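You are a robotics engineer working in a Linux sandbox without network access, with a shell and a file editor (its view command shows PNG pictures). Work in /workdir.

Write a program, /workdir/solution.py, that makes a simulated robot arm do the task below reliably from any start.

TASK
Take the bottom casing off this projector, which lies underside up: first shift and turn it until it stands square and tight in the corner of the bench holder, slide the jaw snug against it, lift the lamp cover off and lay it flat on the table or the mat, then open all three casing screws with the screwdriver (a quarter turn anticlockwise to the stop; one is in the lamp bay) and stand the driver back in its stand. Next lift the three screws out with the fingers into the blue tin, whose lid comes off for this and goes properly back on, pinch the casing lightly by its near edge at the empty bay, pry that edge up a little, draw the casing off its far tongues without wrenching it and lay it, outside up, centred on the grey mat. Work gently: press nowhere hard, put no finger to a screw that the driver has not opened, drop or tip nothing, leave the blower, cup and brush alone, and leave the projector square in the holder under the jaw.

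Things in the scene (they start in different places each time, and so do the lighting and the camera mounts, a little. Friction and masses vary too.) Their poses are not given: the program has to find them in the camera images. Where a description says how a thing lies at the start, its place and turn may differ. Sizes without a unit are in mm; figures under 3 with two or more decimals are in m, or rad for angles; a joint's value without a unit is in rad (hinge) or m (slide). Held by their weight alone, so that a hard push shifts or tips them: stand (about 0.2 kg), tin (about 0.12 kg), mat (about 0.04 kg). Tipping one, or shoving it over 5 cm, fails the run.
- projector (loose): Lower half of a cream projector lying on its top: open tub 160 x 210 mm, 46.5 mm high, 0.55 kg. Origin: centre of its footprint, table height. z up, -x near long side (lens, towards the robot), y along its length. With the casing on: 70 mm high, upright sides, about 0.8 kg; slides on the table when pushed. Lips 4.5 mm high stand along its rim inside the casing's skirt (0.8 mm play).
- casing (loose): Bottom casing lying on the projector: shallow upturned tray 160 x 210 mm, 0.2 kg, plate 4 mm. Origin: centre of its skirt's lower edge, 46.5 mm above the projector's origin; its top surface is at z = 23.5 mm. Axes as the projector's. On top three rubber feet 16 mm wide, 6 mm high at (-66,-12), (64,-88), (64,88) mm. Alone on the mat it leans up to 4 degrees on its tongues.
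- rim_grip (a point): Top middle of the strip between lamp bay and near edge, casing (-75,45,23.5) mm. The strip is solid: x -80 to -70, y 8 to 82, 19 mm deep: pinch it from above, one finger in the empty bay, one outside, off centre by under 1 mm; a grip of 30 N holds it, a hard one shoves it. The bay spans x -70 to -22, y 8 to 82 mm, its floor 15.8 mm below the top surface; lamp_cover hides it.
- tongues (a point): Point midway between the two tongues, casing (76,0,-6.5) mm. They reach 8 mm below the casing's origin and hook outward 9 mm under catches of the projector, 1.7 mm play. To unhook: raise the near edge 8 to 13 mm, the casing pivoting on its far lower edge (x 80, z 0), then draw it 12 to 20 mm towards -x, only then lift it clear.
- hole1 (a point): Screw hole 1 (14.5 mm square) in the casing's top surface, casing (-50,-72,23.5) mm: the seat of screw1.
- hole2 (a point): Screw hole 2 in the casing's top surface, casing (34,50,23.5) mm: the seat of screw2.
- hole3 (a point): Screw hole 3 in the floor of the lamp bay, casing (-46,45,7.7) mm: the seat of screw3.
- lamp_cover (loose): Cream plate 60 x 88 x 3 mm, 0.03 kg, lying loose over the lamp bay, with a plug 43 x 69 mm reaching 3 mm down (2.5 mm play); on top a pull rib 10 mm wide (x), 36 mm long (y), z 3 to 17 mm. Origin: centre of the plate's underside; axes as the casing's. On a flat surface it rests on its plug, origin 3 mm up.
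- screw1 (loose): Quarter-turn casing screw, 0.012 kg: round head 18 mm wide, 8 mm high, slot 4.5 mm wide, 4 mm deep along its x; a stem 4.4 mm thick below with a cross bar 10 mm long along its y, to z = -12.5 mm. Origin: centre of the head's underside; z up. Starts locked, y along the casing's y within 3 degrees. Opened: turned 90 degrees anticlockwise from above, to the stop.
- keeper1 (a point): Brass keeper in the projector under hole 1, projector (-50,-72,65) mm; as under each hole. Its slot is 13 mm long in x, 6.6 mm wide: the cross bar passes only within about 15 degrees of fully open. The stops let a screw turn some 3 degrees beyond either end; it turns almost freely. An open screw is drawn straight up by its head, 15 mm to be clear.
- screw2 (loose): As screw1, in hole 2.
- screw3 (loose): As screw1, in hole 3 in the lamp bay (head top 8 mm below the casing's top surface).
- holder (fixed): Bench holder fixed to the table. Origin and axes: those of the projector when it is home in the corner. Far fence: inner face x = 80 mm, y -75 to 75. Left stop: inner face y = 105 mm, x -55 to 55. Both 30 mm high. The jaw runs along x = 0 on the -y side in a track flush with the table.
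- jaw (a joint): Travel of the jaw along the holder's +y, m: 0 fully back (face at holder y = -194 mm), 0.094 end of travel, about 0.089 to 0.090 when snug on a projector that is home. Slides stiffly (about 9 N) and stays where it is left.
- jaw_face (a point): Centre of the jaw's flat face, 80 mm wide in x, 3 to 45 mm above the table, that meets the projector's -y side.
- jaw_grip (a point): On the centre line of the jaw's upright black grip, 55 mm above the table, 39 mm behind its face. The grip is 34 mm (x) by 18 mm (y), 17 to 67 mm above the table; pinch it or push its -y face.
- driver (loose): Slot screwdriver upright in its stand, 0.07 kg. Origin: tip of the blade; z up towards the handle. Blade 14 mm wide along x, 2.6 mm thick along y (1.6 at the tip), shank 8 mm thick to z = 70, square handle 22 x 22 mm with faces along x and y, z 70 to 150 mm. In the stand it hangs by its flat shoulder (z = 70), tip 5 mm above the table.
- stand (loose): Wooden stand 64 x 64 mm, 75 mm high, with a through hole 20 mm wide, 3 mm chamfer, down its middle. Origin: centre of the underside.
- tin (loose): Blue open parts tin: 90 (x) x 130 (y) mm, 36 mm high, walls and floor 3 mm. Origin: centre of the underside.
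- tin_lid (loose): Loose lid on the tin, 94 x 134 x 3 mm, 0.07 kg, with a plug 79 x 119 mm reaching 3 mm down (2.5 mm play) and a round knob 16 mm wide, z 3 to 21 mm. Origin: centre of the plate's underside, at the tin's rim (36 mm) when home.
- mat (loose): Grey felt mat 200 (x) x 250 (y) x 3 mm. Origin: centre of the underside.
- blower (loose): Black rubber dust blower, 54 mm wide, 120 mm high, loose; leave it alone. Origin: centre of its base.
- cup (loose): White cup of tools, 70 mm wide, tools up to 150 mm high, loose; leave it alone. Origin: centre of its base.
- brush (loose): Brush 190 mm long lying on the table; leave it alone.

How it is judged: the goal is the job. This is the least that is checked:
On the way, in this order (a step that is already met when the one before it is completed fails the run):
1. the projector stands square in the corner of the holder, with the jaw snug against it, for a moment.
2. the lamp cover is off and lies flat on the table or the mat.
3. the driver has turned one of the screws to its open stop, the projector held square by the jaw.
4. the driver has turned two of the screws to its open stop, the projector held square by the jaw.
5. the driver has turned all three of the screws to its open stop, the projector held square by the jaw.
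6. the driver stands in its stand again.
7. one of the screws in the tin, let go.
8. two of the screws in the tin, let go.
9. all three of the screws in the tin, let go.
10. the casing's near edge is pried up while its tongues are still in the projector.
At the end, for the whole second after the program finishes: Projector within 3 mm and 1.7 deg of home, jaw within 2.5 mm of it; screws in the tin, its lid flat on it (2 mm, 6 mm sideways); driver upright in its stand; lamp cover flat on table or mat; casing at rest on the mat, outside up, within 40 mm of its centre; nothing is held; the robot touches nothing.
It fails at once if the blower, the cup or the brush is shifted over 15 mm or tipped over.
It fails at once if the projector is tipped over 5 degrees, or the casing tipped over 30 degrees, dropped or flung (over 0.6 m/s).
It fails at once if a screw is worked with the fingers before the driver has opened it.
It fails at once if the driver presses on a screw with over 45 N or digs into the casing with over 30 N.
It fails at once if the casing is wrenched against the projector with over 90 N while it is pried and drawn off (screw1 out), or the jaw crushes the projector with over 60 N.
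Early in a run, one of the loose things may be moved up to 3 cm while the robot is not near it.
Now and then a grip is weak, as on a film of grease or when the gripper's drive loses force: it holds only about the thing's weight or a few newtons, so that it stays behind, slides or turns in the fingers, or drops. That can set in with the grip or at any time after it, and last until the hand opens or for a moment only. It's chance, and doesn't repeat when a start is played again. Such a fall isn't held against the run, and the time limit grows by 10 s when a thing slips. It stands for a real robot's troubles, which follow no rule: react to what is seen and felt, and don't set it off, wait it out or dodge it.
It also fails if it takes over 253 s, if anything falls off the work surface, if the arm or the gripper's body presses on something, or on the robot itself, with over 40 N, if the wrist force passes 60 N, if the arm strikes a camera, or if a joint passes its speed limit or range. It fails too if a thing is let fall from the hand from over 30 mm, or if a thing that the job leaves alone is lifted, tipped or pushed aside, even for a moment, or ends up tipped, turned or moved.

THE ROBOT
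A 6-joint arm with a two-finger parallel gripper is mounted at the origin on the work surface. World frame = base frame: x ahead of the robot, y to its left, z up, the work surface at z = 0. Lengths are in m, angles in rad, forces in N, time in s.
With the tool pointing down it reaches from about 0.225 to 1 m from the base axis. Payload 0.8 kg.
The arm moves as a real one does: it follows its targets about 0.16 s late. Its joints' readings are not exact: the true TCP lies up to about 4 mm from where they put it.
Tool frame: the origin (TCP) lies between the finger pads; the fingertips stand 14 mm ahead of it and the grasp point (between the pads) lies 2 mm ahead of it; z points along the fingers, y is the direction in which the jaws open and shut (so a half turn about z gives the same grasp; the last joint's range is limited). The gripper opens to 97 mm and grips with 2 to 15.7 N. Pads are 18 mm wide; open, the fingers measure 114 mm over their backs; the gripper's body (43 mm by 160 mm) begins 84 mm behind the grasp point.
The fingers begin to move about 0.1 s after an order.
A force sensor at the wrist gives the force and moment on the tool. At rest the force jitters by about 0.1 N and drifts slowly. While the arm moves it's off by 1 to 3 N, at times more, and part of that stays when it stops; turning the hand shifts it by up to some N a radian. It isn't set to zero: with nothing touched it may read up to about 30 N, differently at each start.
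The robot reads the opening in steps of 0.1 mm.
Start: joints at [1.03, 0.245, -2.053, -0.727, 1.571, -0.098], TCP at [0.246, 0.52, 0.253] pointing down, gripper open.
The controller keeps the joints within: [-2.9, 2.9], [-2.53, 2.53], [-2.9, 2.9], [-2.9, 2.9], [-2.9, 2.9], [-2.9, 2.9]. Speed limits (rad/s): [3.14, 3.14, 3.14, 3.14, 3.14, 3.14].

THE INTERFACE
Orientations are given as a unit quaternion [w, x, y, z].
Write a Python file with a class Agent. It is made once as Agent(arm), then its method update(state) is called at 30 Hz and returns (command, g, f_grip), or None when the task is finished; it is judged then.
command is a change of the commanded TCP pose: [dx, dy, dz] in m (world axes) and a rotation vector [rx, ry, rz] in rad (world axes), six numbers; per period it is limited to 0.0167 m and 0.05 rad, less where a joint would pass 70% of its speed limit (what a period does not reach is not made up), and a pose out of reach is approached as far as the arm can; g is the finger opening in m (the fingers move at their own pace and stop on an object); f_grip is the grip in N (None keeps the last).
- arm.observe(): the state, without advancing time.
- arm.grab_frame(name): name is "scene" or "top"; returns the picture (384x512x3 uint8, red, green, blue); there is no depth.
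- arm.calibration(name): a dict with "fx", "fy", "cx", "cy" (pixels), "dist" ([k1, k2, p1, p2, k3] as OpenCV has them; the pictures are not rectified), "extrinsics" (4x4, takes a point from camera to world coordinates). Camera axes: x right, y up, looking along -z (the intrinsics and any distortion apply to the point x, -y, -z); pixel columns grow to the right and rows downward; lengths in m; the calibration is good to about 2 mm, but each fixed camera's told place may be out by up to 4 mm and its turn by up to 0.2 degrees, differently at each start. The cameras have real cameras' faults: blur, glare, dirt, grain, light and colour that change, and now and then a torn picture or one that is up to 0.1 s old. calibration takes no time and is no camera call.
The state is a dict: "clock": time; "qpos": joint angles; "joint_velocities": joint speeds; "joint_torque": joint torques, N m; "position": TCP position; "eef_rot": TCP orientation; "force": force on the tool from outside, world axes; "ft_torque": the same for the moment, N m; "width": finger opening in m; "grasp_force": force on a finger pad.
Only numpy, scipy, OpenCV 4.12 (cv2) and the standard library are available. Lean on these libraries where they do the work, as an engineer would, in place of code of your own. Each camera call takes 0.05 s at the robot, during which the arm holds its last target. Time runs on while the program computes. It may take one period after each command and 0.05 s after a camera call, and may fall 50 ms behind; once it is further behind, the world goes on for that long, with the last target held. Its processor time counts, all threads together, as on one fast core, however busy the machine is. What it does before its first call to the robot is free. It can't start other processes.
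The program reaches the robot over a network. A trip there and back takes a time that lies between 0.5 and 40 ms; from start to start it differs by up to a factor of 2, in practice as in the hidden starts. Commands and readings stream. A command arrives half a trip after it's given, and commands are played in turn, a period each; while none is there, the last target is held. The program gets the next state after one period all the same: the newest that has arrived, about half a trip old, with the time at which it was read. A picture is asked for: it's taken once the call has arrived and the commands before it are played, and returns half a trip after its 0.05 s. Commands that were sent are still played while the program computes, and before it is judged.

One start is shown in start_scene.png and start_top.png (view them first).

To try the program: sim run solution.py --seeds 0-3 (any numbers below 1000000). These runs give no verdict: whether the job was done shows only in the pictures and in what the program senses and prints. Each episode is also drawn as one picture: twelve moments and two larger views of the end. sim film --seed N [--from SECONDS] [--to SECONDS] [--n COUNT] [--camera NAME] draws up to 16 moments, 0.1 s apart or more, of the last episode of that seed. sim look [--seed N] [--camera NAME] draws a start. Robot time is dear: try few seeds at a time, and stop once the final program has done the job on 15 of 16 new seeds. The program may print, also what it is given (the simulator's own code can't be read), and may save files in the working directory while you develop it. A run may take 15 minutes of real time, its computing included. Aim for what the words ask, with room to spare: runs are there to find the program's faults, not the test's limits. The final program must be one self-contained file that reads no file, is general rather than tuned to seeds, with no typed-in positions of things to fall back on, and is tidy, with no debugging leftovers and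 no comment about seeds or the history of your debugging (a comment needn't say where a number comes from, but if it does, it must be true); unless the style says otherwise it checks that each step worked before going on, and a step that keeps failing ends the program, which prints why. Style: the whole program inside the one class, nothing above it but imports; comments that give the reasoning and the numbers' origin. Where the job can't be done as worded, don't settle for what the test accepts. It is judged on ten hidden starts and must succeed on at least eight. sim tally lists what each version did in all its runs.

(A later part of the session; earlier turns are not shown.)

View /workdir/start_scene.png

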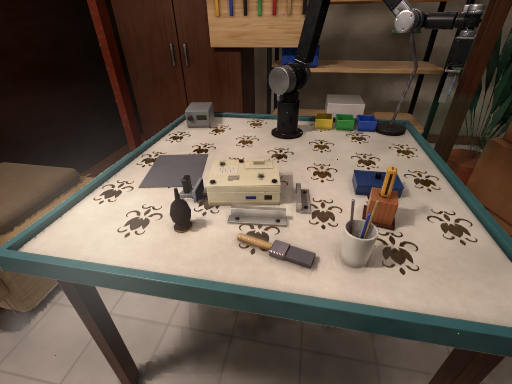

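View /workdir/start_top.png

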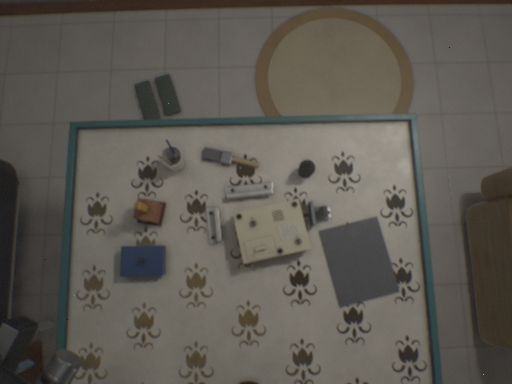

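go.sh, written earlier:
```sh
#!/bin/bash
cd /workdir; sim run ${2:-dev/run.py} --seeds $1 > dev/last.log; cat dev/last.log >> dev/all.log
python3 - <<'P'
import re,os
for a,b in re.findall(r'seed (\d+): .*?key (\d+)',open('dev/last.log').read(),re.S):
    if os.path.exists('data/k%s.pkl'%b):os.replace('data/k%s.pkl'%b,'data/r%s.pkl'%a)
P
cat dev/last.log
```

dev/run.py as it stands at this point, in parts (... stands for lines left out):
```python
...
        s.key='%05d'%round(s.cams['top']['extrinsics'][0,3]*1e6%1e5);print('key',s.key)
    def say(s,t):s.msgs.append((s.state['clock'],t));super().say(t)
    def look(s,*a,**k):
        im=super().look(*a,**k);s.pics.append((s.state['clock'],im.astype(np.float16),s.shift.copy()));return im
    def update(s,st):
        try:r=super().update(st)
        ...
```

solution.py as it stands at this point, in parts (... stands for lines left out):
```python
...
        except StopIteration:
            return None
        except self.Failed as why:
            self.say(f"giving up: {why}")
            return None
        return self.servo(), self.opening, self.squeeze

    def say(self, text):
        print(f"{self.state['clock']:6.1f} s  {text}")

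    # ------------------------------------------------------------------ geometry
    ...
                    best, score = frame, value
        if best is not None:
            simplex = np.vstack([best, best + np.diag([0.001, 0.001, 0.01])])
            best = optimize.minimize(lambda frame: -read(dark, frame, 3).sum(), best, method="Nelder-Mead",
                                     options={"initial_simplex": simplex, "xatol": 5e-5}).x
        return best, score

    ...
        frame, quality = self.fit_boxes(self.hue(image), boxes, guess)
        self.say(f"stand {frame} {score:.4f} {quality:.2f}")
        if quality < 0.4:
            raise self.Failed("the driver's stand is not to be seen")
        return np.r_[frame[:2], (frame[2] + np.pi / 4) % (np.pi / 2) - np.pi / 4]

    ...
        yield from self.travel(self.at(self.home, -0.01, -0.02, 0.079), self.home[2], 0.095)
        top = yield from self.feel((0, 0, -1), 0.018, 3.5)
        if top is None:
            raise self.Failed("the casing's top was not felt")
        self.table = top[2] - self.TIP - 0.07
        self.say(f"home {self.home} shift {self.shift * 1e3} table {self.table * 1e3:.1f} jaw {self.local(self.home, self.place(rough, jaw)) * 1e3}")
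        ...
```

```bash
cd /workdir; cat > solution.py <<'E'
import cv2
import numpy as np
from scipy import ndimage, optimize
from scipy.spatial.transform import Rotation


class Agent:
    """Takes the bottom casing off the projector.

    Cameras and arm are each some 4 mm out, while the screw slots leave 1.5 mm. So the top camera
    only finds the things and gives the projector's turn. Once the projector is clamped, three
    touches fix its place in the arm's own readings, and the difference between seen and felt
    corrects all later pictures.

    The job is one generator: each `yield` is a control period, after which `self.pose` (x, y, z,
    yaw, pitch, roll of the hand; all angles zero is straight down, jaws along y) is sent to the
    arm. A "frame" is (x, y, yaw) of a thing on the table. Units are m, rad, N and s. Sizes and
    places on the things are those of the task's description unless a comment says otherwise.
    """

    DT = 1 / 30
    UP, DOWN = np.array([0, 0, 1.0]), np.array([0, 0, -1.0])
    TRIES = 4                 # of any one step, before the program gives up

    TIP = 0.014               # fingertips ahead of the TCP
    HALF_FINGERS = 0.00875    # axis to finger's back, hand shut: (114 - 97 + 0.5 mm left open) / 2
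    GRIP = 15.7               # all the gripper has, and half of what the casing is said to bear

    # The arm with all joints at zero: axes, a point on each, and the tool. Fitted to logged pairs
    # of joint and TCP readings (0.1 mm residual).
    AXES = np.array([(0, 0, 1), (0, 1, 0), (0, -1, 0), (0, 1, 0), (0, 0, 1), (0, -1, 0)], float)
    JOINTS = np.array([(0, 0, 0), (0, 0, 0.2455), (0, 0, 0.73605), (0, 0, 1.14495),
                       (0, 0.0565, 1.29245), (0, 0.0565, 1.29245)])
    TCP_ZERO = np.array([0, -0.1406, 1.29245])
    TOOL_ZERO = Rotation.from_euler("YX", [-np.pi / 2, np.pi / 2]).as_matrix()
    # From step tests: a joint that reverses sticks until its target is 16 mrad off (shoulder and
    # elbow; less for the others), and its integrator takes such an offset over at 5.5 per second.
    # About 80 % of each band is fed forward, so that the feed alone never moves a joint.
    STICTION = np.array([9.5, 13.5, 13.0, 4.0, 3.0, 3.5]) * 1e-3
    WINDUP = 5.5
    START_SAG = np.array([0.3, 0.5, 0.8]) * 1e-3   # logged: the first reading hangs this far off the first target

    AREA = np.array([(0.15, -0.56), (0.89, 0.56)])  # the table top that the top camera sees
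    CELL = 0.002                                    # of the height map and the fine plan views
    # Dark spots: three feet and two screws on the casing; the holder's bolts, measured in pictures
    # of the projector at home. The first two of each set are the pair that is searched for.
    CASING_SPOTS = np.array([(64, -88), (64, 88), (-66, -12), (-50, -72), (34, 50)]) * 1e-3
    HOLDER_SPOTS = np.array([(106.5, -55), (106.5, 55), (-40, 131.5), (40, 131.5)]) * 1e-3

    CASING_TOP, BAY_FLOOR = 0.070, 0.0542
    SCREWS = np.array([(-0.050, -0.072, CASING_TOP), (0.034, 0.050, CASING_TOP), (-0.046, 0.045, BAY_FLOOR)])
    # The fingertips go down the handle to 9 mm above the stand: the blade then leads them by
    # 79 mm, and the driver must slide 71 mm before it can leave them.
    BLADE = 0.079
    # The strip is pinched 14 mm from the bay's end, as near the casing's middle as the finger fits,
    # so that its weight twists the grip least.
    STRIP = np.array([-0.075, 0.022])

    class Failed(Exception):
        """A step cannot be done; ends the program."""

    class Slipped(Exception):
        """What was to be held is not in the fingers as it should be."""

    def __init__(self, arm):
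        cv2.setNumThreads(1)
        self.arm = arm
        self.cams = {name: arm.calibration(name) for name in ("top", "scene")}
        self.state = None
        self.opening = 0.097
        self.intact = None            # while something is held: tells whether it still is
        self.shift = np.zeros(2)      # arm's coordinates minus the top camera's
        self.table = 0.0              # height of the table in the arm's readings
        self.home = self.stand = self.tin = self.mat = None
        self.laid = {}                # name: (frame, size) of what has been laid on the table
        self.job = self.work()

    def update(self, state):
        if self.state is None:
            self.start_servo(state)
        self.state = state
        self.wrenches = np.vstack([self.wrenches[-3:], np.r_[state["force"], state["ft_torque"]]])
        try:
            if self.intact is None or self.intact():
                next(self.job)
            else:
                self.intact = None
                self.job.throw(self.Slipped("it has moved in the fingers or left them"))
        except StopIteration:
            return None
        except self.Failed as why:
            self.say(f"giving up: {why}")
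            return None
        return self.servo(), self.opening, self.GRIP

    def say(self, text):
        print(f"{self.state['clock']:6.1f} s  {text}")

    # ------------------------------------------------------------------------------- geometry

    @staticmethod
    def turn(angle):
        c, s = np.cos(angle), np.sin(angle)
        return np.array([[c, -s], [s, c]])

    @staticmethod
    def heading(angle):
        return np.array([np.cos(angle), np.sin(angle), 0.0])

    @staticmethod
    def attitude(angles):
        return Rotation.from_euler("ZYX", np.asarray(angles) + (0, 0, np.pi))

    def place(self, frame, points):
        return frame[:2] + np.asarray(points) @ self.turn(frame[2]).T

    def local(self, frame, points):
        return (np.asarray(points) - frame[:2]) @ self.turn(frame[2])

    def outline(self, frame, size, centre=(0, 0)):
        return self.place(frame, centre + np.array([(-1, -1), (1, -1), (1, 1), (-1, 1)]) * size / 2)

    def at(self, frame, x, y, tips):
        """The TCP position that puts the fingertips `tips` above the table at (x, y) of a frame."""
        return np.r_[self.place(frame, (x, y)), self.table + tips + self.TIP]

    def level(self, tcp):
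        """Height of the fingertips above the table."""
        return tcp[2] - self.TIP - self.table

    def relief(self):
        """Height map of all that has been located. Sizes of fences and jaw are read off pictures."""
        blocks = [(self.mat, (0, 0), (0.2, 0.25), 0.003),
                  (self.home, (0.098, 0), (0.036, 0.16), 0.03), (self.home, (0, 0.123), (0.12, 0.036), 0.03),
                  (self.home, (0, -0.135), (0.08, 0.06), 0.067),
                  (self.home, (0, 0), (0.16, 0.21), self.CASING_TOP),
                  (self.home, (-0.046, 0.045), (0.048, 0.074), self.BAY_FLOOR),
                  (self.tin, (0, 0), (0.094, 0.134), 0.039), (self.stand, (0, 0), (0.07, 0.07), 0.075)]
        blocks += [(frame, (0, 0), size, 0.006) for frame, size in self.laid.values()]
        heights = np.zeros(np.rint((self.AREA[1] - self.AREA[0]) / self.CELL).astype(int), np.float32)
        for frame, centre, size, top in blocks:
            cells = (self.outline(frame, size, centre) - self.AREA[0]) / self.CELL
            cv2.fillConvexPoly(heights, np.int32(np.rint(cells[:, ::-1])), top)
        return heights

    def sample(self, chart, points):
        """Values of a chart of the table at world points; zero off the table."""
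        return ndimage.map_coordinates(chart, np.moveaxis((points - self.AREA[0]) / self.CELL, -1, 0), order=0)

    def height_at(self, point):
        return float(self.sample(self.relief(), np.array([point[:2]]))[0])

    def room_above(self, height):
        """Chart of the distance to the nearest thing taller than `height`, or to the table's edge."""
        free = np.pad(np.uint8(self.relief() <= height), 1)
        return cv2.distanceTransform(free, cv2.DIST_L2, 5)[1:-1, 1:-1] * self.CELL

    def free_spot(self, source, size, margin):
        """The nearest bare piece of table for a plate that is taken from frame `source`.

        Blower, cup and brush stand behind the things worked on, so no spot further from the robot
        than the source is taken, nor one with the driver's stand on the way to it."""
        offsets = np.mgrid[-0.3:0.01:0.01, -0.3:0.3:0.01].reshape(2, -1).T
        spots = source[:2] + offsets
        plate = np.mgrid[-0.5:0.5:5j, -0.5:0.5:5j].reshape(2, -1).T * size @ self.turn(source[2]).T
        good = self.sample(self.room_above(0.0), spots[:, None] + plate).min(1) > margin
        way = source[:2] + np.linspace(0.3, 1, 8)[:, None, None] * offsets
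        good &= np.linalg.norm(way - self.stand[:2], axis=2).min(0) > max(size) / 2 + 0.05
        good &= np.linalg.norm(spots, axis=1) > 0.3   # the arm reaches no nearer than 0.225
        if not good.any():
            raise self.Failed("there is no free spot on the table")
        return np.r_[spots[good][np.linalg.norm(offsets[good], axis=1).argmin()], source[2]]

    # ---------------------------------------------------------------------------------- servo

    def kinematics(self, q):
        """TCP position, tool rotation and Jacobian."""
        rot, origin, last = np.eye(3), np.zeros(3), np.zeros(3)
        axes, origins = [], []
        for axis, joint, angle in zip(self.AXES, self.JOINTS, q):
            origin, last = origin + rot @ (joint - last), joint
            axes.append(rot @ axis)
            origins.append(origin)
            rot = rot @ cv2.Rodrigues(axis * angle)[0]
        tcp = origin + rot @ (self.TCP_ZERO - last)
        return tcp, Rotation.from_matrix(rot @ self.TOOL_ZERO), np.hstack([np.cross(axes, tcp - origins), axes]).T

    def start_servo(self, state):
        self.q, self.trailing, self.read = (np.array(state["qpos"], float) for _ in range(3))
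        yaw = Rotation.from_quat(state["eef_rot"], scalar_first=True).as_euler("ZYX")[0]
        self.pose = np.r_[state["position"] + self.START_SAG, yaw, 0, 0]
        self.sent = self.pose[:3].copy(), self.attitude(self.pose[3:])
        self.sense, self.wound, self.resting = np.zeros((3, 6))
        self.wrenches = np.zeros((0, 6))

    def servo(self):
        """The command that takes the arm to `self.pose`, with the joints' friction fed forward.

        Left alone, the joints break loose one after the other and a straight lift veers 4 mm.
        So a joint that reverses gets a kick that fades as the servo's integrator takes over."""
        before, goal = self.q, self.attitude(self.pose[3:])
        for _ in range(2):
            tcp, rot, jacobian = self.kinematics(self.q)
            self.q = self.q + np.linalg.solve(jacobian, np.r_[self.pose[:3] - tcp, (goal * rot.inv()).as_rotvec()])
        step = 0.25 * (self.q - self.trailing)   # the joints trail their targets by about 4 periods
        self.trailing += step
        self.resting = np.where(abs(self.q - before) < 5e-6, self.resting + 1, 0)
        self.sense = np.where((abs(step) > 5e-6) & (self.resting < 8), np.sign(step), self.sense)
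        # A joint that creeps onto a resting target shows which way its integrator really leans.
        crept, self.read = self.state["qpos"] - self.read, np.array(self.state["qpos"])
        late = (self.resting >= 8) & (abs(crept) > 6e-5) & (crept * (self.q - self.read) > 0) & (crept * self.sense <= 0)
        self.sense[late] = np.sign(crept[late])
        self.wound[late] = (self.sense * self.STICTION / 2)[late]
        kick = self.sense * self.STICTION / 2 - self.wound
        self.wound += kick * self.WINDUP * self.DT

        tcp, rot, _ = self.kinematics(self.q + kick)
        move, spin = tcp - self.sent[0], (rot * self.sent[1].inv()).as_rotvec()
        # Clipped here, just inside the limits per period, so that the target stays known.
        move *= 0.0165 / max(0.0165, np.linalg.norm(move))
        spin *= 0.0495 / max(0.0495, np.linalg.norm(spin))
        self.sent = self.sent[0] + move, Rotation.from_rotvec(spin) * self.sent[1]
        return np.r_[move, spin]

    # --------------------------------------------------------------------------------- motion

    @property
    def tcp(self):
        return np.array(self.state["position"])

    @property
    def yaw(self):
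        return Rotation.from_quat(self.state["eef_rot"], scalar_first=True).as_euler("ZYX")[0]

    @property
    def wrench(self):
        """Force and moment, averaged over four periods. Only changes mean anything."""
        return self.wrenches.mean(0)

    def wait(self, seconds):
        for _ in range(round(seconds / self.DT)):
            yield

    def glide(self, goals, speed=0.3, blend=0.0, guard=None):
        """Moves smoothly through poses (angles left out are kept), starting each leg `blend` before
        the last one ends. Returns False if `guard()` stopped it on the way."""
        origin, last, begin, legs = self.pose.copy(), self.pose.copy(), 0, []
        for goal in goals:
            goal = np.r_[goal, last[len(goal):]]
            leg, last = goal - last, goal
            length, angle = np.linalg.norm(leg[:3]), np.linalg.norm(leg[3:])
            if length + angle < 1e-5:
                continue
            # A cubic peaks at 1.5 times its mean speed; limits: 1.2 m/s^2 and 1.45 rad/s.
            seconds = max(1.5 * length / speed, np.sqrt(6 * length / 1.2), 1.5 * angle / 1.45, 0.2)
            u = np.linspace(0, 1, int(seconds / self.DT) + 2)[1:]
            share = u * u * (3 - 2 * u)
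            legs.append((begin, share, leg))
            begin += max(1, np.count_nonzero((1 - share) * (length + 0.05 * angle) >= blend))
        for tick in range(max((b + len(s) for b, s, _ in legs), default=0)):
            if guard is not None and guard():
                self.pose[:3] = self.tcp
                return False
            self.pose = origin + sum(leg * s[min(tick - b, len(s) - 1)] for b, s, leg in legs if tick >= b)
            yield
        return True

    def rise(self, height, speed=0.15):
        yield from self.glide([self.pose[:3] + height * self.UP], speed)

    def travel(self, goal, yaw, tips, speed=0.4, berth=0.065):
        """Up until the fingertips are `tips` above the table, across, and down to `goal`. Below the
        top of the driver's handle the way keeps `berth` from the stand."""
        cruise = max(self.table + tips + self.TIP, goal[2])
        route = [np.r_[self.pose[:2], max(cruise, self.pose[2])]]
        if self.stand is not None and tips < 0.17:
            start, line = self.pose[:2], goal[:2] - self.pose[:2]
            along = (self.stand[:2] - start) @ line / max(line @ line, 1e-9)
            aside = start + along * line - self.stand[:2]
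            if 0 < along < 1 and np.linalg.norm(aside) < berth:
                via = self.stand[:2] + aside / np.linalg.norm(aside) * berth * 1.2
                route.append(np.r_[via, cruise, self.pose[3] + along * (yaw - self.pose[3])])
        route += [np.r_[goal[:2], cruise, yaw, 0, 0], goal]
        yield from self.glide(route, speed, blend=0.008)

    def settle(self, tolerance=0.0005):
        for _ in range(24):
            if np.linalg.norm(self.tcp - self.pose[:3]) < tolerance:
                break
            yield

    def feel(self, direction, distance, force, quick=0.0, speed=0.01):
        """Moves until `force` resists and returns the TCP there, or None after `distance`.

        The first `quick` of the way is done at 40 mm/s. The arm gives 2 to 6 N per mm and stops
        0.2 s late, so contacts are meant to come after that, and the target is then taken back."""
        yield from self.settle(0.001)
        yield from self.wait(0.1)
        rest, start = self.wrench[:3], self.pose[:3].copy()
        while True:
            gone = (self.tcp - start) @ direction
            pressed = (rest - self.state["force"]) @ direction > force
            if pressed or gone > distance or (self.pose[:3] - start) @ direction > gone + 0.025:
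                reached = self.tcp
                self.pose[:3] += direction * ((reached - self.pose[:3]) @ direction)
                yield
                return reached if pressed else None
            self.pose[:3] += (0.04 if gone + 0.008 < quick else speed) * self.DT * direction
            yield

    def release(self, opening):
        self.intact, self.opening = None, opening
        for _ in range(30):
            if abs(self.state["width"] - opening) < 0.0015:
                break
            yield

    def pinch(self, least, most):
        """Closes the fingers, checks the width, and from then on watches that something is held."""
        yield from self.settle()
        self.opening, widths = 0.0, []
        while len(widths) < 10 or (np.ptp(widths[-5:]) > 0.00015 and len(widths) < 45):
            yield
            widths.append(self.state["width"])
        if not least < widths[-1] < most:
            raise self.Slipped(f"the fingers closed to {widths[-1] * 1e3:.1f} mm")
        self.intact = lambda: self.state["width"] > 0.0025   # the thinnest part held is a 4.4 mm stem

    def land(self, frame, opening, surface, doubt, tips):
        """Feels with open fingers for a surface that is up to `doubt` off, hovers 1.5 mm above it
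        and returns its height."""
        self.opening = opening
        yield from self.travel(self.at(frame, 0, 0, surface + doubt + 0.004), frame[2], tips)
        contact = yield from self.feel(self.DOWN, 2 * doubt + 0.004, 3, speed=0.012)
        if contact is None:
            raise self.Slipped("nothing was felt where it should lie")
        yield from self.rise(0.0015)
        return self.level(contact)

    def lay(self, frame, tips, cruise, opening):
        """Carries a plate to where the fingertips will be `tips` high and lets go once it bears.
        In a weak grip it may hang up to 12 mm low, or give way without any force."""
        yield from self.travel(self.at(frame, 0, 0, tips + 0.013), frame[2], cruise, speed=0.2, berth=0)
        yield from self.feel(self.DOWN, 0.015, 3, speed=0.012)
        yield from self.release(opening)

    def survey(self, side=-1):
        """Takes the arm out of the top camera's view of the projector and of the things on its left
        (or, with side 1, on its right) and returns a picture."""
        bearing = np.arctan2(self.home[1], self.home[0]) + 0.6 * side
        yield from self.travel(self.heading(bearing) * 0.34 + 0.2 * self.UP, self.pose[3], 0.18)
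        return (yield from self.look())

    # --------------------------------------------------------------------------------- vision

    def project(self, points, camera="top"):
        """Pixels of world points. (cv2.projectPoints also builds a Jacobian, too slow for whole views.)"""
        cam = self.cams[camera]
        to_cam = np.diag([1, -1, -1]) @ np.linalg.inv(cam["extrinsics"])[:3]
        p = np.asarray(points) @ to_cam[:, :3].T + to_cam[:, 3]
        x, y = p[..., 0] / p[..., 2], p[..., 1] / p[..., 2]
        k1, k2, p1, p2, k3 = cam["dist"]
        r = x * x + y * y
        radial = 1 + r * (k1 + r * (k2 + r * k3))
        return np.stack([cam["fx"] * (x * radial + 2 * p1 * x * y + p2 * (r + 2 * x * x)) + cam["cx"],
                         cam["fy"] * (y * radial + 2 * p2 * x * y + p1 * (r + 2 * y * y)) + cam["cy"]], -1)

    def grid(self, cell, area=None):
        low, high = self.AREA if area is None else area
        return np.dstack(np.meshgrid(np.arange(low[0], high[0] - cell / 2, cell),
                                     np.arange(low[1], high[1] - cell / 2, cell), indexing="ij"))

    def plan(self, image, height, cell, area=None, camera="top"):
        """The picture redrawn to scale on a level plane (or a height map): rows along x, columns along y."""
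        xy = self.grid(cell, area) - self.shift
        uv = self.project(np.dstack([xy, np.broadcast_to(height, xy.shape[:2])]), camera)
        return cv2.remap(np.float32(image), np.float32(uv), None, cv2.INTER_CUBIC, borderMode=cv2.BORDER_REPLICATE)

    def look(self, camera="top", frames=4):
        """A picture scaled so that the tablecloth is white. Dropping each pixel's extremes before
        averaging removes a torn or stale frame."""
        yield from self.wait(0.2)
        stack = np.sort([self.arm.grab_frame(camera) for _ in range(frames)], axis=0)
        image = stack[1:-1].mean(0, dtype=np.float32)
        return image / np.float32(np.percentile(self.plan(image, 0, 0.01, camera=camera), 70, axis=(0, 1)))

    @staticmethod
    def hue(image):
        """Redness and yellowness, nearly unchanged by shadows."""
        red, green, blue = cv2.split(image)
        return np.dstack([red - green, green - blue]) / ((red + green + blue) / 3 + 0.1)[..., None]

    def find_spots(self, image, spots, height, radius, area=None, allowed=None):
        """Frame and contrast of the best match of a pattern of dark round spots."""
        low, size = (self.AREA if area is None else area)[0], radius / self.CELL
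        grey = np.log(self.plan(image.mean(-1), height, self.CELL, area).clip(0) + 0.06)
        core = cv2.GaussianBlur(grey, (0, 0), 0.35 * size)
        # A spot is darker than nearly all of a ring around it; the cloth's strokes are not.
        ring = [np.roll(core, np.rint(1.6 * size * self.heading(a)[:2]).astype(int), (0, 1))
                for a in np.arange(12) * np.pi / 6]
        isolated = np.partition(ring, 2, axis=0)[2] - core
        dark = cv2.GaussianBlur(grey, (0, 0), size) - cv2.GaussianBlur(grey, (0, 0), size / 2)

        def read(values, frame, order):
            cells = (self.place(frame, spots) - low) / self.CELL
            return ndimage.map_coordinates(values, cells.T, order=order, prefilter=False)

        peaks = low + self.CELL * np.argwhere((isolated == ndimage.maximum_filter(isolated, 5)) & (isolated > 0.04))
        base, gaps = spots[1] - spots[0], peaks[None] - peaks[:, None]
        best, score = None, 0.0
        for i, j in np.argwhere(abs(np.linalg.norm(gaps, axis=2) - np.linalg.norm(base)) < 0.005):
            yaw = np.angle(complex(*gaps[i, j]) / complex(*base))
            frame = np.r_[(peaks[i] + peaks[j]) / 2 - self.turn(yaw) @ (spots[0] + spots[1]) / 2, yaw]
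            if allowed is None or allowed(frame):
                value = np.sqrt(read(isolated, frame, 1).clip(0)).mean() ** 2   # favours all spots being there
                if value > score:
                    best, score = frame, value
        if best is not None:
            simplex = np.vstack([best, best + np.diag([0.001, 0.001, 0.01])])
            best = optimize.minimize(lambda frame: -read(dark, frame, 3).sum(), best, method="Nelder-Mead",
                                     options={"initial_simplex": simplex, "xatol": 5e-5}).x
        return best, score

    def find_patch(self, values, size, height, yaws, weight=1.0):
        """Rough frame and contrast of the rectangle in which `values` step up across all four sides.
        `weight`, on the same 5 mm grid, says where to look."""
        cell = 0.005
        view = self.plan(values, height, cell)
        reach = int(np.hypot(*size) / 2 / cell) + 4
        around = np.moveaxis(np.mgrid[-reach:reach + 1, -reach:reach + 1], 0, -1) * cell
        best, score = None, -1.0
        for yaw in yaws:
            offset = around @ self.turn(yaw)
            outside = abs(offset) - np.divide(size, 2)
            steps = []
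            for axis, sign in ((0, 1), (0, -1), (1, 1), (1, -1)):
                band = (abs(outside[..., axis]) < 0.015) & (outside[..., 1 - axis] < 0) & (offset[..., axis] * sign > 0)
                inner, outer = band & (outside[..., axis] < 0), band & (outside[..., axis] > 0)
                steps.append(cv2.filter2D(view, -1, np.float32(inner / inner.sum() - outer / outer.sum())))
            match = np.sqrt(np.clip(steps, 0, None)).mean(0) ** 2 * weight
            if match.max() > score:
                score = match.max()
                best = np.r_[self.AREA[0] + cell * np.array(np.unravel_index(match.argmax(), match.shape)), yaw]
        return best, score

    def near(self, frame, radius):
        """Weight for `find_patch`: around a frame, or everywhere if there is none yet."""
        return 1.0 if frame is None else np.linalg.norm(self.grid(0.005) - frame[:2], axis=2) < radius

    def fit_boxes(self, values, boxes_mm, guess):
        """Refines a frame by drawing boxes (x size, y size, bottom, top; foremost first) in whatever
        colours fit best. Returns it with the share of the picture's variance that is explained."""
        boxes = np.array(boxes_mm) * 1e-3

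        def corners(frame, box):
            outline = self.outline(frame, box[:2]) - self.shift
            return self.project(np.vstack([np.c_[outline, np.full(4, z)] for z in box[2:]]))

        extent = np.vstack([corners(guess, box) for box in boxes])
        low = np.maximum(extent.min(0) - 4, 0).astype(int)
        high = np.minimum(extent.max(0) + 5, values.shape[1::-1]).astype(int)
        pixels = np.mgrid[low[0]:high[0], low[1]:high[1]].reshape(2, -1).T
        seen = values[pixels[:, 1], pixels[:, 0]].reshape(len(pixels), -1)

        def misfit(frame):
            free, layers = np.ones(len(pixels)), []
            for box in boxes:
                uv = corners(frame, box)
                hull = uv[cv2.convexHull(np.float32(uv), returnPoints=False)[:, 0]]
                edge = np.roll(hull, -1, 0) - hull
                inward = np.c_[-edge[:, 1], edge[:, 0]] / np.linalg.norm(edge, axis=1)[:, None]
                depth = (inward @ pixels.T - (inward * hull).sum(1)[:, None]).min(0)
                cover = 0.5 + 0.5 * np.tanh(depth / 1.2)   # edges are blurred over about a pixel
                layers.append(cover * free)
                free = free * (1 - cover)
            layers = np.array(layers + [free]).T
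            return (layers @ np.linalg.lstsq(layers, seen, rcond=None)[0] - seen).ravel()

        fit = optimize.least_squares(misfit, guess, x_scale=(0.002, 0.002, 0.03), loss="soft_l1", f_scale=0.05,
                                     max_nfev=20, ftol=1e-4)
        return fit.x, 1 - np.mean(fit.fun ** 2) / seen.var(0).mean()

    def require(self, name, score, least):
        """Each `least` is about half of the worst score in practice pictures."""
        if not score > least:
            raise self.Failed(f"the {name} is not to be seen")

    def find_casing(self, image, heights=(0.076,), area=None):
        """Frame of the casing, and that of the `heights` of its feet which fits best."""
        finds = [(*self.find_spots(image, self.CASING_SPOTS, z, 0.008, area), z) for z in heights]
        frame, score, height = max(finds, key=lambda find: find[1])
        self.require("casing", score, 0.18)
        return frame, height

    def find_holder(self, image, projector):
        def allowed(frame):   # around the projector, and no bolt on it
            bolts = self.local(projector, self.place(frame, self.HOLDER_SPOTS))
            return (abs(frame[2] - projector[2]) < 0.6 and np.linalg.norm(frame[:2] - projector[:2]) < 0.14
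                    and (abs(bolts) > (0.085, 0.11)).any(1).all())

        area = projector[:2] + [(-0.2, -0.25), (0.27, 0.28)]
        frame, score = self.find_spots(image, self.HOLDER_SPOTS, 0.008, 0.006, area, allowed)
        self.require("holder", score, 0.1)
        return frame

    def find_stand(self, image):
        """A reddish block with yellow above it; at first sight the yellow tells it from the blower."""
        yellow = cv2.GaussianBlur(self.plan(image[..., 1] - image[..., 2], 0.12, 0.005), (0, 0), 2).clip(0)
        guess, _ = self.find_patch(image[..., 0] - image[..., 1], (0.07, 0.07), 0.06, (-0.5, 0, 0.5),
                                   yellow * self.near(self.stand, 0.05))
        boxes = [(21, 21, 75, 155), (64, 64, 0, 75), (74, 74, 0, 6)]   # the last is a foot seen in the pictures
        frame, quality = self.fit_boxes(self.hue(image), boxes, guess)
        self.require("driver's stand", quality, 0.35)
        return np.r_[frame[:2], (frame[2] + np.pi / 4) % (np.pi / 2) - np.pi / 4]

    def find_blue(self, image, name, boxes_mm, last):
        hue = self.hue(image)
        guess, _ = self.find_patch(-hue.sum(-1), (0.094, 0.134), boxes_mm[0][3] * 1e-3, np.arange(-1.5, 1.6, 0.25),
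                                   self.near(last, 0.05))
        frame, quality = self.fit_boxes(hue, boxes_mm, guess)
        self.require(name, quality, 0.4)
        return frame

    def find_shut_tin(self, image):
        return self.find_blue(image, "tin", [(94, 134, 36, 39), (90, 130, 0, 36)], self.tin)

    def find_mat(self, image):
        # Closing wipes out the cloth's pattern; colour counts against a grey thing.
        grey = np.log(cv2.morphologyEx(image.max(-1), cv2.MORPH_CLOSE, np.ones((9, 9))).clip(0.3, None))
        yaws = np.arange(-2.3, 0.8, 0.1) if self.mat is None else self.mat[2] + np.arange(-0.3, 0.31, 0.1)
        guess, score = self.find_patch(-grey - abs(self.hue(image)).sum(-1), (0.2, 0.25), 0.003, yaws,
                                       self.near(self.mat, 0.05))
        self.require("mat", score, 0.07)
        return self.fit_boxes(grey, [(200, 250, 0, 3)], guess)[0]

    def find_cover(self, image, lost):
        """The lamp cover, if it lies on the table near where it was lost. Cream on cream cannot be
        seen, so otherwise it is taken to be on the casing under that place."""
        bare = self.sample(self.room_above(0.01), self.grid(0.005)) > 0.02
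        hue = cv2.medianBlur(self.hue(image)[..., 1], 5)
        guess, score = self.find_patch(hue.clip(None, 0.25), (0.06, 0.088), 0.006, lost[2] + np.arange(-1.5, 1.6, 0.25),
                                       bare * self.near(lost, 0.12))
        self.say(f"cover score {score:.3f} {guess}")
        if score < 0.06:
            return lost, self.CASING_TOP + 0.005
        return self.fit_boxes(hue, [(60, 88, 0, 6)], guess)[0], 0.006

    def find_knob(self, image, lost, height):
        """The lid's knob, near where it was lost: a spot that is not blue with blue all around it."""
        area = lost[:2] + [(-0.09, -0.09), (0.09, 0.09)]
        blue = cv2.GaussianBlur(self.plan(image[..., 2] - image[..., 0], height, self.CELL, area), (0, 0), 2)
        ring = np.min([np.roll(blue, np.rint(reach * self.heading(a)[:2] / self.CELL).astype(int), (0, 1))
                       for a in np.arange(12) * np.pi / 6 for reach in (0.024, 0.034)], axis=0)
        spot = np.minimum(ring - blue, ring)
        self.say(f"knob score {spot.max():.3f}")
        return np.r_[area[0] + self.CELL * np.array(np.unravel_index(spot.argmax(), spot.shape)), lost[2]]

    def find_stray_screw(self, image, before, lost):
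        """Where a screw-sized change has appeared since `before`, away from the holes and the tin."""
        change = np.log(image + 0.1) - np.log(before + 0.1)
        blob = abs(cv2.GaussianBlur(change, (0, 0), 1.5) - cv2.GaussianBlur(change, (0, 0), 4)).mean(-1)
        blob, points = self.plan(blob, self.relief() + 0.006, self.CELL), self.grid(self.CELL)
        blob[np.linalg.norm(points - lost[:2], axis=2) > 0.2] = 0
        blob[(abs(self.local(self.tin, points)) < (0.048, 0.068)).all(2)] = 0
        for hole in self.place(self.home, self.SCREWS[:, :2]):
            blob[np.linalg.norm(points - hole, axis=2) < 0.012] = 0
        self.say(f"stray score {blob.max():.3f} {points[np.unravel_index(blob.argmax(), blob.shape)]}")
        return points[np.unravel_index(blob.argmax(), blob.shape)] if blob.max() > 0.08 else None

    def handle_seen(self, point, low, high):
        """Whether the scene camera sees the yellow handle above `point` between two heights."""
        image = yield from self.look("scene", 3)
        sight = point[:2] - self.cams["scene"]["extrinsics"][:2, 3]
        across = np.array([-sight[1], sight[0]]) / np.linalg.norm(sight)
        s, z = np.mgrid[-0.02:0.02:21j, low:high:8j]
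        uv = self.project(np.dstack([point[:2] + s[..., None] * across, z]), "scene")
        hue = self.hue(cv2.remap(image, np.float32(uv), None, cv2.INTER_LINEAR))
        share = np.mean((hue[..., 1] > 0.35) & (hue[..., 1] > hue[..., 0]))
        self.say(f"handle share {share:.2f}")
        return share > 0.15

    # -------------------------------------------------------------------------------- the job

    def work(self):
        for step, done in ((self.clamp_projector, "the projector is home under the jaw"),
                           (self.remove_cover, "the lamp cover lies on the table"),
                           (self.open_screws, "the screws are open and the driver is in its stand"),
                           (self.store_screws, "the screws are in the tin and its lid is on"),
                           (self.remove_casing, "the casing lies on the mat")):
            yield from step()
            self.say(done)

    # ---- projector and jaw

    def shove(self, frame, start, way, yaw, opening, distance, force, quick=0.0, tips=0.056):
        """Lowers the fingers at `start` and pushes along `way` (both in `frame`, as is `yaw`) until
        `force` resists; returns where that was. By default the tips are on the casing's skirt,
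        above lens and jaw."""
        direction, self.opening = self.heading(frame[2] + way), opening
        goal = self.at(frame, *start, tips)
        for _ in range(self.TRIES):
            yield from self.travel(np.r_[goal[:2], self.table + 0.08 + self.TIP], frame[2] + yaw, 0.1)
            if (yield from self.feel(self.DOWN, 0.08 - tips - 0.006, 5, quick=1)) is None:
                break
            goal, distance, quick = goal - 0.02 * direction, distance + 0.02, quick + 0.02
        else:
            raise self.Failed("there is no room for the fingers beside the projector")
        yield from self.glide([goal])
        contact = yield from self.feel(direction, distance, force, quick)
        if contact is None:
            raise self.Failed("a push met no stop where the holder should be")
        yield from self.glide([self.pose[:3] - 0.006 * direction])
        return contact[:2]

    def clamp_projector(self):
        image = yield from self.look()
        projector, _ = self.find_casing(image)
        holder = self.find_holder(image, projector)
        self.stand, self.tin, self.mat = self.find_stand(image), self.find_shut_tin(image), self.find_mat(image)
        yield from self.glide([np.r_[0.3 * self.heading(self.yaw / 2)[:2], self.pose[2] - 0.02, self.yaw / 2]], 0.45)
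        area = holder[:2] + [(-0.2, -0.2), (0.15, 0.17)]
        for _ in range(self.TRIES):
            near = yield from self.push_home(holder, projector)
            # The hand waits behind the jaw, out of the picture.
            yield from self.travel(self.at(holder, 0, -0.265, 0.1), holder[2], 0.1)
            projector, _ = self.find_casing((yield from self.look()), area=area)
            off = self.local(holder, projector[:2])
            self.say(f"off {off * 1e3} {np.degrees(projector[2] - holder[2]):.2f}")
            # Two fits in the same camera agree to about 1 mm and 0.5 degrees.
            if abs(off).max() < 0.0025 and abs(projector[2] - holder[2]) < 0.018:
                break
        else:
            raise self.Failed("the projector will not go into the corner")

        # The jaw's grip is pushed from behind; it slides at 9 N, so 15 N is snug.
        holder[:2] += self.turn(holder[2])[:, 0] * (self.local(holder, near)[0] + 0.08 + self.HALF_FINGERS)
        jaw = yield from self.shove(holder, (0, -0.265), np.pi / 2, 0, 0.0, 0.118, 15, 0.092, tips=0.04)
        yield from self.travel(self.at(holder, 0, -0.24, 0.1), holder[2], 0.1)
        seen, _ = self.find_casing((yield from self.look()), area=area)
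        # The slots run along x, so y matters most: it is felt in line with two of the screws.
        side = yield from self.shove(holder, (-0.045, self.local(holder, jaw)[1] + 0.041), np.pi / 2, 0, 0.0, 0.02, 7)
        axes = self.turn(seen[2])
        origin = axes @ (near @ axes[:, 0] + self.HALF_FINGERS + 0.08, side @ axes[:, 1] + self.HALF_FINGERS + 0.105)
        self.home, self.shift = np.r_[origin, seen[2]], origin - seen[:2]
        # Snug, the back of the jaw's grip is 105 + 39 + 9 mm from the projector's middle.
        gap = -self.local(self.home, jaw)[1] - 0.153 - self.HALF_FINGERS
        self.say(f"gap {gap * 1e3:.1f} shift {self.shift * 1e3} yaw {np.degrees(seen[2] - projector[2]):.2f}")
        if abs(gap) > 0.002:
            raise self.Failed("the jaw has stopped short of the projector")
        yield from self.travel(self.at(self.home, -0.01, -0.02, self.CASING_TOP + 0.009), self.home[2], 0.095)
        top = yield from self.feel(self.DOWN, 0.018, 3)
        if top is None:
            raise self.Failed("the casing's top was not felt")
        self.table = top[2] - self.TIP - self.CASING_TOP
        for frame in (self.stand, self.tin, self.mat):
            frame[:2] += self.shift

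    def push_home(self, holder, projector):
        """Two spread fingers turn the projector square as they push it to the fence, then to the
        stop. Sliding takes up to 8 N. A last push with the shut hand makes it tight at the fence;
        where that ends is returned."""
        edge = self.local(holder, self.place(projector, [(-0.08, -0.06), (-0.08, 0.06)]))
        x = edge[:, 0].min() - 0.035
        y = (self.local(holder, projector[:2])[1] - 0.02) / 2   # both fingers opposite the fence
        near = yield from self.shove(holder, (x, y), 0, 0, 0.07, -0.075 - x, 13, -0.098 - x)
        yield from self.shove(holder, (0, -0.205), np.pi / 2, np.pi / 2, 0.097, 0.105, 14, 0.082)
        x = self.local(holder, near)[0] - 0.008
        return (yield from self.shove(holder, (x, 0), 0, np.pi / 2, 0.0, -0.075 - x, 10))

    # ---- lamp cover

    def remove_cover(self):
        size = np.array([0.06, 0.088])
        cover = np.r_[self.place(self.home, self.SCREWS[2, :2]), self.home[2]]
        spot = self.free_spot(cover, size, 0.05)   # leaves a finger room at the projector's near side
        plate, opening, doubt = self.CASING_TOP + 0.003, 0.026, 0.002
        across = np.array([0, 0, np.pi / 2])       # the rib is pinched by its flat sides
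        for _ in range(self.TRIES):
            try:
                yield from self.land(cover + across, opening, plate, doubt, 0.11)
                yield from self.pinch(0.008, 0.013)
                yield from self.rise(0.008, 0.04)
                # On the table the plate's top is 6 mm high; it clears the feet at 0.092.
                yield from self.lay(spot + across, 0.0075, 0.094 if plate > 0.03 else 0.03, 0.03)
                self.laid["cover"] = spot, size
                return
            except self.Slipped as why:
                self.say(f"lamp cover: {why}")
                lost = np.r_[self.tcp[:2], self.home[2]]
                yield from self.release(0.03)
                cover, plate = self.find_cover((yield from self.survey()), lost)
                opening, doubt = 0.045, 0.008
        raise self.Failed("the lamp cover cannot be taken off")

    # ---- driver

    def open_screws(self):
        # Either may have been moved since the first picture.
        image = yield from self.survey()
        self.stand, self.tin = self.find_stand(image), self.find_shut_tin(image)
        slots = {1: 0.0, 2: 0.0, 0: 0.0}   # screws still to open, and how far each has been turned
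        for _ in range(self.TRIES):
            try:
                yield from self.take_driver()
                for n in list(slots):
                    yield from self.open_screw(n, slots)
                    del slots[n]
            except self.Slipped as why:
                self.say(f"driver: {why}")
                yield from self.catch_driver()
            yield from self.return_driver()
            if not slots:
                return
        raise self.Failed("the screws cannot be opened")

    def pinch_driver(self):
        """The pads square up the 22 mm handle. A long tool must not move in them at all, so a fall
        in the pad force counts as a slip too."""
        yield from self.pinch(0.021, 0.023)
        width = self.state["width"]
        self.intact = lambda: abs(self.state["width"] - width) < 0.002 and self.state["grasp_force"] > 0.75 * self.GRIP

    def take_driver(self):
        # The blade lies along the stand's x, to within the 10 degrees or so that the pads take out.
        self.opening = 0.045
        yield from self.travel(self.at(self.stand, 0, 0, self.BLADE + 0.005), self.stand[2], 0.18)
        yield from self.pinch_driver()
        yield from self.lift_driver(0.092)

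    def lift_driver(self, blade):
        """Raises the blade to a height and looks whether the driver has come along: its handle should
        end 9 mm below the fingertips, which looks like up to 22 mm from the scene camera."""
        yield from self.glide([np.r_[self.pose[:2], self.table + blade + self.BLADE + self.TIP]], 0.12)
        tips = self.level(self.pose)
        if (yield from self.handle_seen(self.pose, tips - 0.034, tips - 0.025)):
            raise self.Slipped("it has slid down in the fingers")

    def open_screw(self, n, slots):
        yield from self.seat_blade(n, slots[n])
        yield from self.rise(0.0012)   # just off the slot's bottom
        # The moment sensor's offset goes round with the hand, by up to 0.4 N m. It is fitted as a sine
        # during the free part of the turn. The stop (93 degrees, plus 14 of play in the slot) is
        # soft: logged, it gives 0.02 N m at 111 degrees and 0.04 N m at 118.
        start, free, offset = slots[n], [], None
        while True:
            self.pose[3] += (0.9 if slots[n] < np.radians(80) else 0.3) * self.DT
            yield
            slots[n] = self.yaw - self.home[2]
            terms = (np.cos(slots[n]), np.sin(slots[n]), 1)
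            if slots[n] < np.radians(100):
                free.append((*terms, self.state["ft_torque"][2]))
                continue
            if offset is None:
                free = np.array(free + [(*terms, self.wrench[5])])
                offset = np.linalg.lstsq(free[:, :3], free[:, 3], rcond=None)[0]
            resisting = offset @ terms - self.wrench[5]
            if (resisting > 0.025 and slots[n] > np.radians(106)) or slots[n] > np.radians(122):
                break
        self.say(f"screw {n} stop {np.degrees(slots[n]):.1f} {resisting:.3f}")
        # Turning back into the play frees the blade, which would otherwise lift the screw.
        slots[n] = np.pi / 2
        yield from self.glide([np.r_[self.pose[:3], self.home[2] + np.radians(97)]])
        yield from self.wait(0.15)
        yield from self.rise(0.006, 0.03)
        if resisting < 0.025:
            # No stop was felt, so the slot must prove to lie across.
            yield from self.seat_blade(n, np.pi / 2)
            yield from self.rise(0.006, 0.03)
        yield from self.lift_driver(0.1)

    def seat_blade(self, n, slot):
        """Lowers the blade into screw n. The height of the touch tells the slot's bottom (4 mm above
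        the seat) from the top of the head (8 mm); misses are tried again beside and askew."""
        x, y, seat = self.SCREWS[n]
        cruise = 0.1
        for aside, askew in ((0, 0), (0.0016, 0), (-0.0016, 0), (0, -0.2), (0, 0.2), (0.003, 0), (-0.003, 0)):
            frame = np.r_[self.place(self.home, (x, y)), self.home[2] + slot + askew]
            yield from self.travel(self.at(frame, 0, aside, seat + 0.012 + self.BLADE), frame[2], cruise + self.BLADE, 0.3, 0)
            contact = yield from self.feel(self.DOWN, 0.011, 3, speed=0.008)
            height = np.inf if contact is None else self.level(contact) - self.BLADE - seat
            self.say(f"screw {n} blade {height * 1e3:.2f}")
            if 0.0025 < height < 0.0058:
                return
            if not 0.0058 <= height < 0.01:
                break
            cruise = seat + 0.012
        raise self.Slipped("the blade does not find the slot")

    def catch_driver(self):
        """Stands a slipping driver on its blade, on whatever is below, and takes a new grip."""
        if self.state["width"] < 0.01:   # it has left the fingers
            return
        in_stand = np.linalg.norm(self.pose[:2] - self.stand[:2]) < 0.007
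        below = 0.005 if in_stand else self.height_at(self.pose)
        self.intact = None
        way = self.level(self.pose) - self.BLADE - below
        yield from self.feel(self.DOWN, way, 2.5, quick=way - 0.01)
        if not in_stand:
            yield from self.release(0.026)
            try:
                yield from self.pinch_driver()
            except self.Slipped:
                pass

    def return_driver(self):
        """Puts the driver back the way it came out, and checks in the scene camera that it stands there."""
        seat = self.at(self.stand, 0, 0, self.BLADE + 0.005)
        # If the driver has tilted between the pads, its blade is off along the hand's x.
        offsets = [0, 0.007, -0.007, 0.014, -0.014, 0.021, -0.021]
        for _ in range(len(offsets) + self.TRIES):
            if self.state["width"] < 0.01 or np.linalg.norm(self.pose[:3] - seat) < 0.01 or not offsets:
                break
            try:
                hover = seat + offsets[0] * self.heading(self.stand[2]) + 0.082 * self.UP
                yield from self.travel(hover, self.stand[2], 0.1 + self.BLADE, 0.25, 0)
                contact = yield from self.feel(self.DOWN, 0.084, 3, quick=0.076)
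                if contact is None or contact[2] < seat[2] + 0.05:   # on the stand's top it stops 70 mm high
                    break
                offsets.pop(0)
            except self.Slipped as why:
                self.say(f"driver: {why}")
                yield from self.catch_driver()
        if not offsets:
            raise self.Failed("the driver does not go into its stand")
        yield from self.release(0.045)
        yield from self.glide([np.r_[self.pose[:2], max(self.pose[2], self.table + 0.18 + self.TIP)]])
        if not (yield from self.handle_seen(self.stand, 0.115, 0.145)):
            raise self.Failed("the driver has fallen")

    # ---- screws and tin

    def store_screws(self):
        size = np.array([0.094, 0.134])
        spot = self.free_spot(self.tin, size, 0.022)
        shut = yield from self.lid_to_table(self.tin, 0.039, 0.003, spot)
        self.laid["lid"] = spot, size
        before = yield from self.survey()
        lid = self.find_blue(before, "lid", [(94, 134, 3, 6)], spot)
        self.say(f"lid {self.local(spot, lid[:2]) * 1e3} {np.degrees(lid[2] - spot[2]):.1f} shut {shut:.4f}")
        for n, berth in ((0, -0.035), (1, 0.035), (2, 0.0)):
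            yield from self.store_screw(n, berth, before)

        for _ in range(self.TRIES):
            try:
                # The pads centre the lid across; along them it stays as it is seen.
                yield from self.land(lid, 0.04, 0.006, 0.003, 0.08)
                yield from self.pinch(0.013, 0.018)
                yield from self.lay(self.tin, shut + 0.0015, 0.06, 0.04)
                # With its plug on the rim the lid's middle is at least 1.5 mm higher than at first.
                yield from self.rise(0.004)
                contact = yield from self.feel(self.DOWN, 0.012, 3)
                self.say(f"lid on {(self.level(contact) - shut) * 1e3:.2f}")
                if contact is not None and abs(self.level(contact) - shut) < 0.0008:
                    del self.laid["lid"]
                    return
                raise self.Slipped("it has not dropped into the tin")
            except self.Slipped as why:
                self.say(f"lid: {why}")
                yield from self.lid_to_table(*(yield from self.seek_lid()), spot)
                image = yield from self.survey()
                lid = self.find_blue(image, "lid", [(94, 134, 3, 6)], spot)
                self.tin = self.find_blue(image, "tin", [(90, 130, 0, 36)], self.tin)
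        raise self.Failed("the lid will not go on")

    def seek_lid(self):
        """After a slip: the frame of the knob, the height of the plate and how doubtful that is."""
        lost = np.r_[self.tcp[:2], self.tin[2]]
        yield from self.release(0.04)
        image = yield from self.survey()
        knob = self.find_knob(image, lost, 0.035)
        apart = (abs(self.local(self.tin, knob[:2])) / (0.094, 0.134)).max()
        # Clear of the tin, leaning on it, or lying on it.
        plate, doubt = (0.006, 0.006) if apart > 1 else (0.026, 0.022) if apart > 0.4 else (0.042, 0.008)
        return self.find_knob(image, lost, plate + 0.012), plate, doubt

    def lid_to_table(self, lid, plate, doubt, spot):
        """Lays the lid on `spot`; returns the height at which its plate was first felt."""
        first = None
        for _ in range(self.TRIES):
            try:
                felt = yield from self.land(lid, 0.04, plate, doubt, 0.18)
                first = felt if first is None else first
                yield from self.pinch(0.013, 0.018)
                yield from self.rise(0.008, 0.04)
                yield from self.lay(spot, 0.0075, 0.06, 0.03)
                return first
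            except self.Slipped as why:
                self.say(f"lid: {why}")
                lid, plate, doubt = yield from self.seek_lid()
        raise self.Failed("the lid cannot be laid aside")

    def store_screw(self, n, berth, before):
        stray, lost = None, None
        for _ in range(self.TRIES + 1):
            try:
                if stray is None:
                    yield from self.draw_screw(n, lost is None)
                else:
                    yield from self.pick_up_screw(stray)
                # 19 mm puts the end of the stem 2.5 mm above the tin's floor.
                yield from self.travel(self.at(self.tin, 0, berth, 0.019), self.tin[2], 0.102, speed=0.3)
                yield from self.settle(0.001)
                yield from self.release(0.028)
                return
            except self.Slipped as why:
                self.say(f"screw {n + 1}: {why}")
                lost = self.tcp
                yield from self.release(0.028)
                stray = self.find_stray_screw((yield from self.survey()), before, lost)
                # Seen nowhere else, it is in the tin if it was lost there, or else still at its hole.
                if stray is None and (abs(self.local(self.tin, lost[:2])) < (0.08, 0.1)).all():
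                    return
        raise self.Failed(f"screw {n + 1} cannot be brought to the tin")

    def draw_screw(self, n, untouched):
        x, y, seat = self.SCREWS[n]
        frame = np.r_[self.place(self.home, (x, y)), self.home[2]]
        if untouched:
            self.opening = 0.028
            yield from self.travel(self.at(frame, 0, 0, seat + 0.011), frame[2], 0.102)
            yield from self.glide([self.at(frame, 0, 0, seat + 0.001)], 0.03)
        else:
            yield from self.land(frame, 0.04, seat + 0.005, 0.008, 0.102)
        yield from self.settle()
        grip, rest = self.pose[:3].copy(), self.wrench[2]
        yield from self.pinch(0.004, 0.024)
        # A cross bar under the keeper would lift the projector, so the first 5 mm are a trial, repeated
        # with the screw turned a little each way.
        for twist in (0, 0.17, -0.17):
            yield from self.glide([grip, np.r_[grip, frame[2] + twist], grip + 0.005 * self.UP], 0.015)
            yield from self.wait(0.3)
            self.say(f"screw {n} pull {rest - self.wrench[2]:.1f}")
            if rest - self.wrench[2] < 2.5:
                yield from self.rise(0.013, 0.03)
                return
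        yield from self.glide([grip], 0.015)
        yield from self.release(0.028)
        raise self.Failed(f"screw {n + 1} does not come out")

    def pick_up_screw(self, point):
        """Picks a fallen screw up, the hand turned so that fingers and body have the most room."""
        surface = self.height_at(point)
        room = self.room_above(surface + 0.007)
        fingers = np.array([(x, y) for x in (-0.009, 0.009) for y in (-0.026, -0.017, 0.017, 0.026)])

        def ease(frame):
            body = (abs(self.local(frame, self.stand[:2])) - (0.022, 0.08)).max() - 0.016   # to the handle
            gap = min(self.sample(room, self.place(frame, fingers)).min(), body, 0.01)
            return gap - 0.3 * np.linalg.norm(frame[:2] - point) - 0.001 * abs(frame[2])

        frame = max((np.r_[point + along * self.heading(yaw)[:2], yaw]
                     for yaw in self.home[2] + np.radians(np.arange(-75, 91, 15)) for along in (-0.004, 0, 0.004)), key=ease)
        yield from self.land(frame, 0.034, surface + 0.006, 0.012, 0.18)
        yield from self.pinch(0.004, 0.026)

    # ---- casing

    def remove_casing(self):
        self.mat = self.find_mat((yield from self.look()))
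        casing, feet, untouched = self.home, 0.076, True
        for _ in range(self.TRIES):
            try:
                yield from self.grip_casing(casing, feet, untouched)
                if feet > 0.06 and np.linalg.norm(casing[:2] - self.home[:2]) < 0.02:
                    yield from self.unhook_casing(casing)
                yield from self.lay_casing(casing)
            except self.Slipped as why:
                self.say(f"casing: {why}")
                yield from self.set_casing_down()
            # On the mat its feet are about 38 mm high, on the projector 76, leaning on it in between.
            casing, feet = self.find_casing((yield from self.survey(1)), (0.038, 0.057, 0.076))
            self.say(f"casing {self.local(self.mat, casing[:2]) * 1e3} {feet}")
            if feet < 0.05 and np.linalg.norm(casing[:2] - self.mat[:2]) < 0.02:
                yield from self.press_projector_home()
                return
            untouched = False
        raise self.Failed("the casing cannot be brought to the mat")

    def grip_casing(self, casing, feet, untouched):
        frame = np.r_[self.place(casing, self.STRIP), casing[2] + np.pi / 2]
        if untouched:
            self.opening = 0.022
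            yield from self.travel(self.at(frame, 0, 0, self.CASING_TOP + 0.005), frame[2], 0.102)
            yield from self.glide([self.at(frame, 0, 0, self.BAY_FLOOR + 0.0013)], 0.05)
        else:   # the bay's floor is 22 mm below the feet
            yield from self.land(frame, 0.03, feet - 0.022, 0.016, 0.12)
        yield from self.pinch(0.008, 0.013)

    def unhook_casing(self, casing):
        """Pries the near edge up 10.5 mm, draws the casing to 12.5 mm from home and lifts it clear."""
        tilt, pivot = np.arcsin(0.0105 / 0.16), np.array([0.08, 0.0465])
        x, z = pivot + self.turn(-tilt) @ ((self.STRIP[0], self.pose[2] - self.table) - pivot)
        drawn = x - max(0.0, 0.0125 + self.local(self.home, casing[:2])[0])

        def pose(x, z, tilt):
            return np.r_[self.at(casing, x, self.STRIP[1], z - self.TIP), casing[2] + np.pi / 2, 0, tilt]

        def snagged():   # logged: free it takes under 2 N along the table and 2.5 N upward
            pull = self.wrench[:3] - rest
            return np.linalg.norm(pull[:2]) > 4 or pull[2] < -4.5 or self.state["width"] > width + 0.0008

        rest, width = self.wrench[:3] - 1.0 * self.UP, self.state["width"]
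        # Keeper 2 stands close behind one tongue and catches it after a longer draw. So the draw is
        # short, the far end goes up first, and the casing eases forward once the hooks are out.
        for goal, speed in ((pose(x, z, tilt), 0.015), (pose(drawn, z, tilt), 0.02),
                            (pose(drawn, z + 0.004, 0), 0.01), (pose(drawn + 0.004, z + 0.009, 0), 0.015),
                            (pose(drawn + 0.004, z + 0.034, 0), 0.04)):
            if not (yield from self.glide([goal], speed, guard=snagged)):
                raise self.Slipped("it snags on the projector")
            yield from self.wait(0.15)
            self.say(f"unhook {self.wrench[:3] - rest} {self.state['width']:.4f}")

    def lay_casing(self, casing):
        """Carries the casing with its tongues above the jaw and sets it down along the mat."""
        yaw = self.mat[2] + np.pi * np.round((casing[2] - 0.7 - self.mat[2]) / np.pi)
        target = np.r_[self.mat[:2], yaw]
        # It is turned about its own middle, and first brought towards the robot, away from the blower.
        back = np.r_[min(casing[0], self.mat[0], self.home[0] - 0.1), casing[1] - 0.05, casing[2]]
        if np.linalg.norm(casing[:2] - self.mat[:2]) > 0.1:
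            frames, cruise = [casing, back, (back + target) / 2, target], 0.102
        else:
            frames, cruise = [casing, target], 0.04
        route = [np.r_[self.at(frame, *self.STRIP, cruise), frame[2] + np.pi / 2, 0, 0] for frame in frames]
        # It will lean on its tongues by 8 mm in 155; the fingertips are then about 12 mm high.
        route.append(np.r_[self.at(target, *self.STRIP, 0.026), yaw + np.pi / 2, 0, -0.05])
        yield from self.glide(route, 0.16, blend=0.006)
        yield from self.feel(self.DOWN, 0.018, 4)
        yield from self.release(0.022)
        yield from self.rise(0.025, 0.08)

    def set_casing_down(self):
        """Lowers the casing until it bears, if it is still held, and lets go."""
        self.intact = None
        if self.state["width"] > 0.0025:
            yield from self.feel(self.DOWN, self.level(self.pose) - 0.009, 4, speed=0.015)
        yield from self.release(0.022)
        yield from self.rise(0.025, 0.08)

    def press_projector_home(self):
        """Prying may have drawn the projector off the fence; a push on its wall, beside the lens, tells."""
        wall = yield from self.shove(self.home, (-0.104, 0.02), 0, np.pi / 2, 0.0, 0.022, 10, tips=0.03)
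        yield from self.rise(0.08)
        yield from self.wait(0.3)
        off = self.local(self.home, wall)[0] + 0.08 + self.HALF_FINGERS
        self.say(f"wall {off * 1e3:.1f}")
        if abs(off) > 0.0025:
            raise self.Failed("the projector is no longer at the fence")
E
python3 - <<'E'
s=open('/workdir/dev/run.py').read()
s=s.replace("im=super().look(*a,**k);","im=yield from super().look(*a,**k);")
open('/workdir/dev/run.py','w').write(s)
E
time dev/go.sh 0,2,11,13
```

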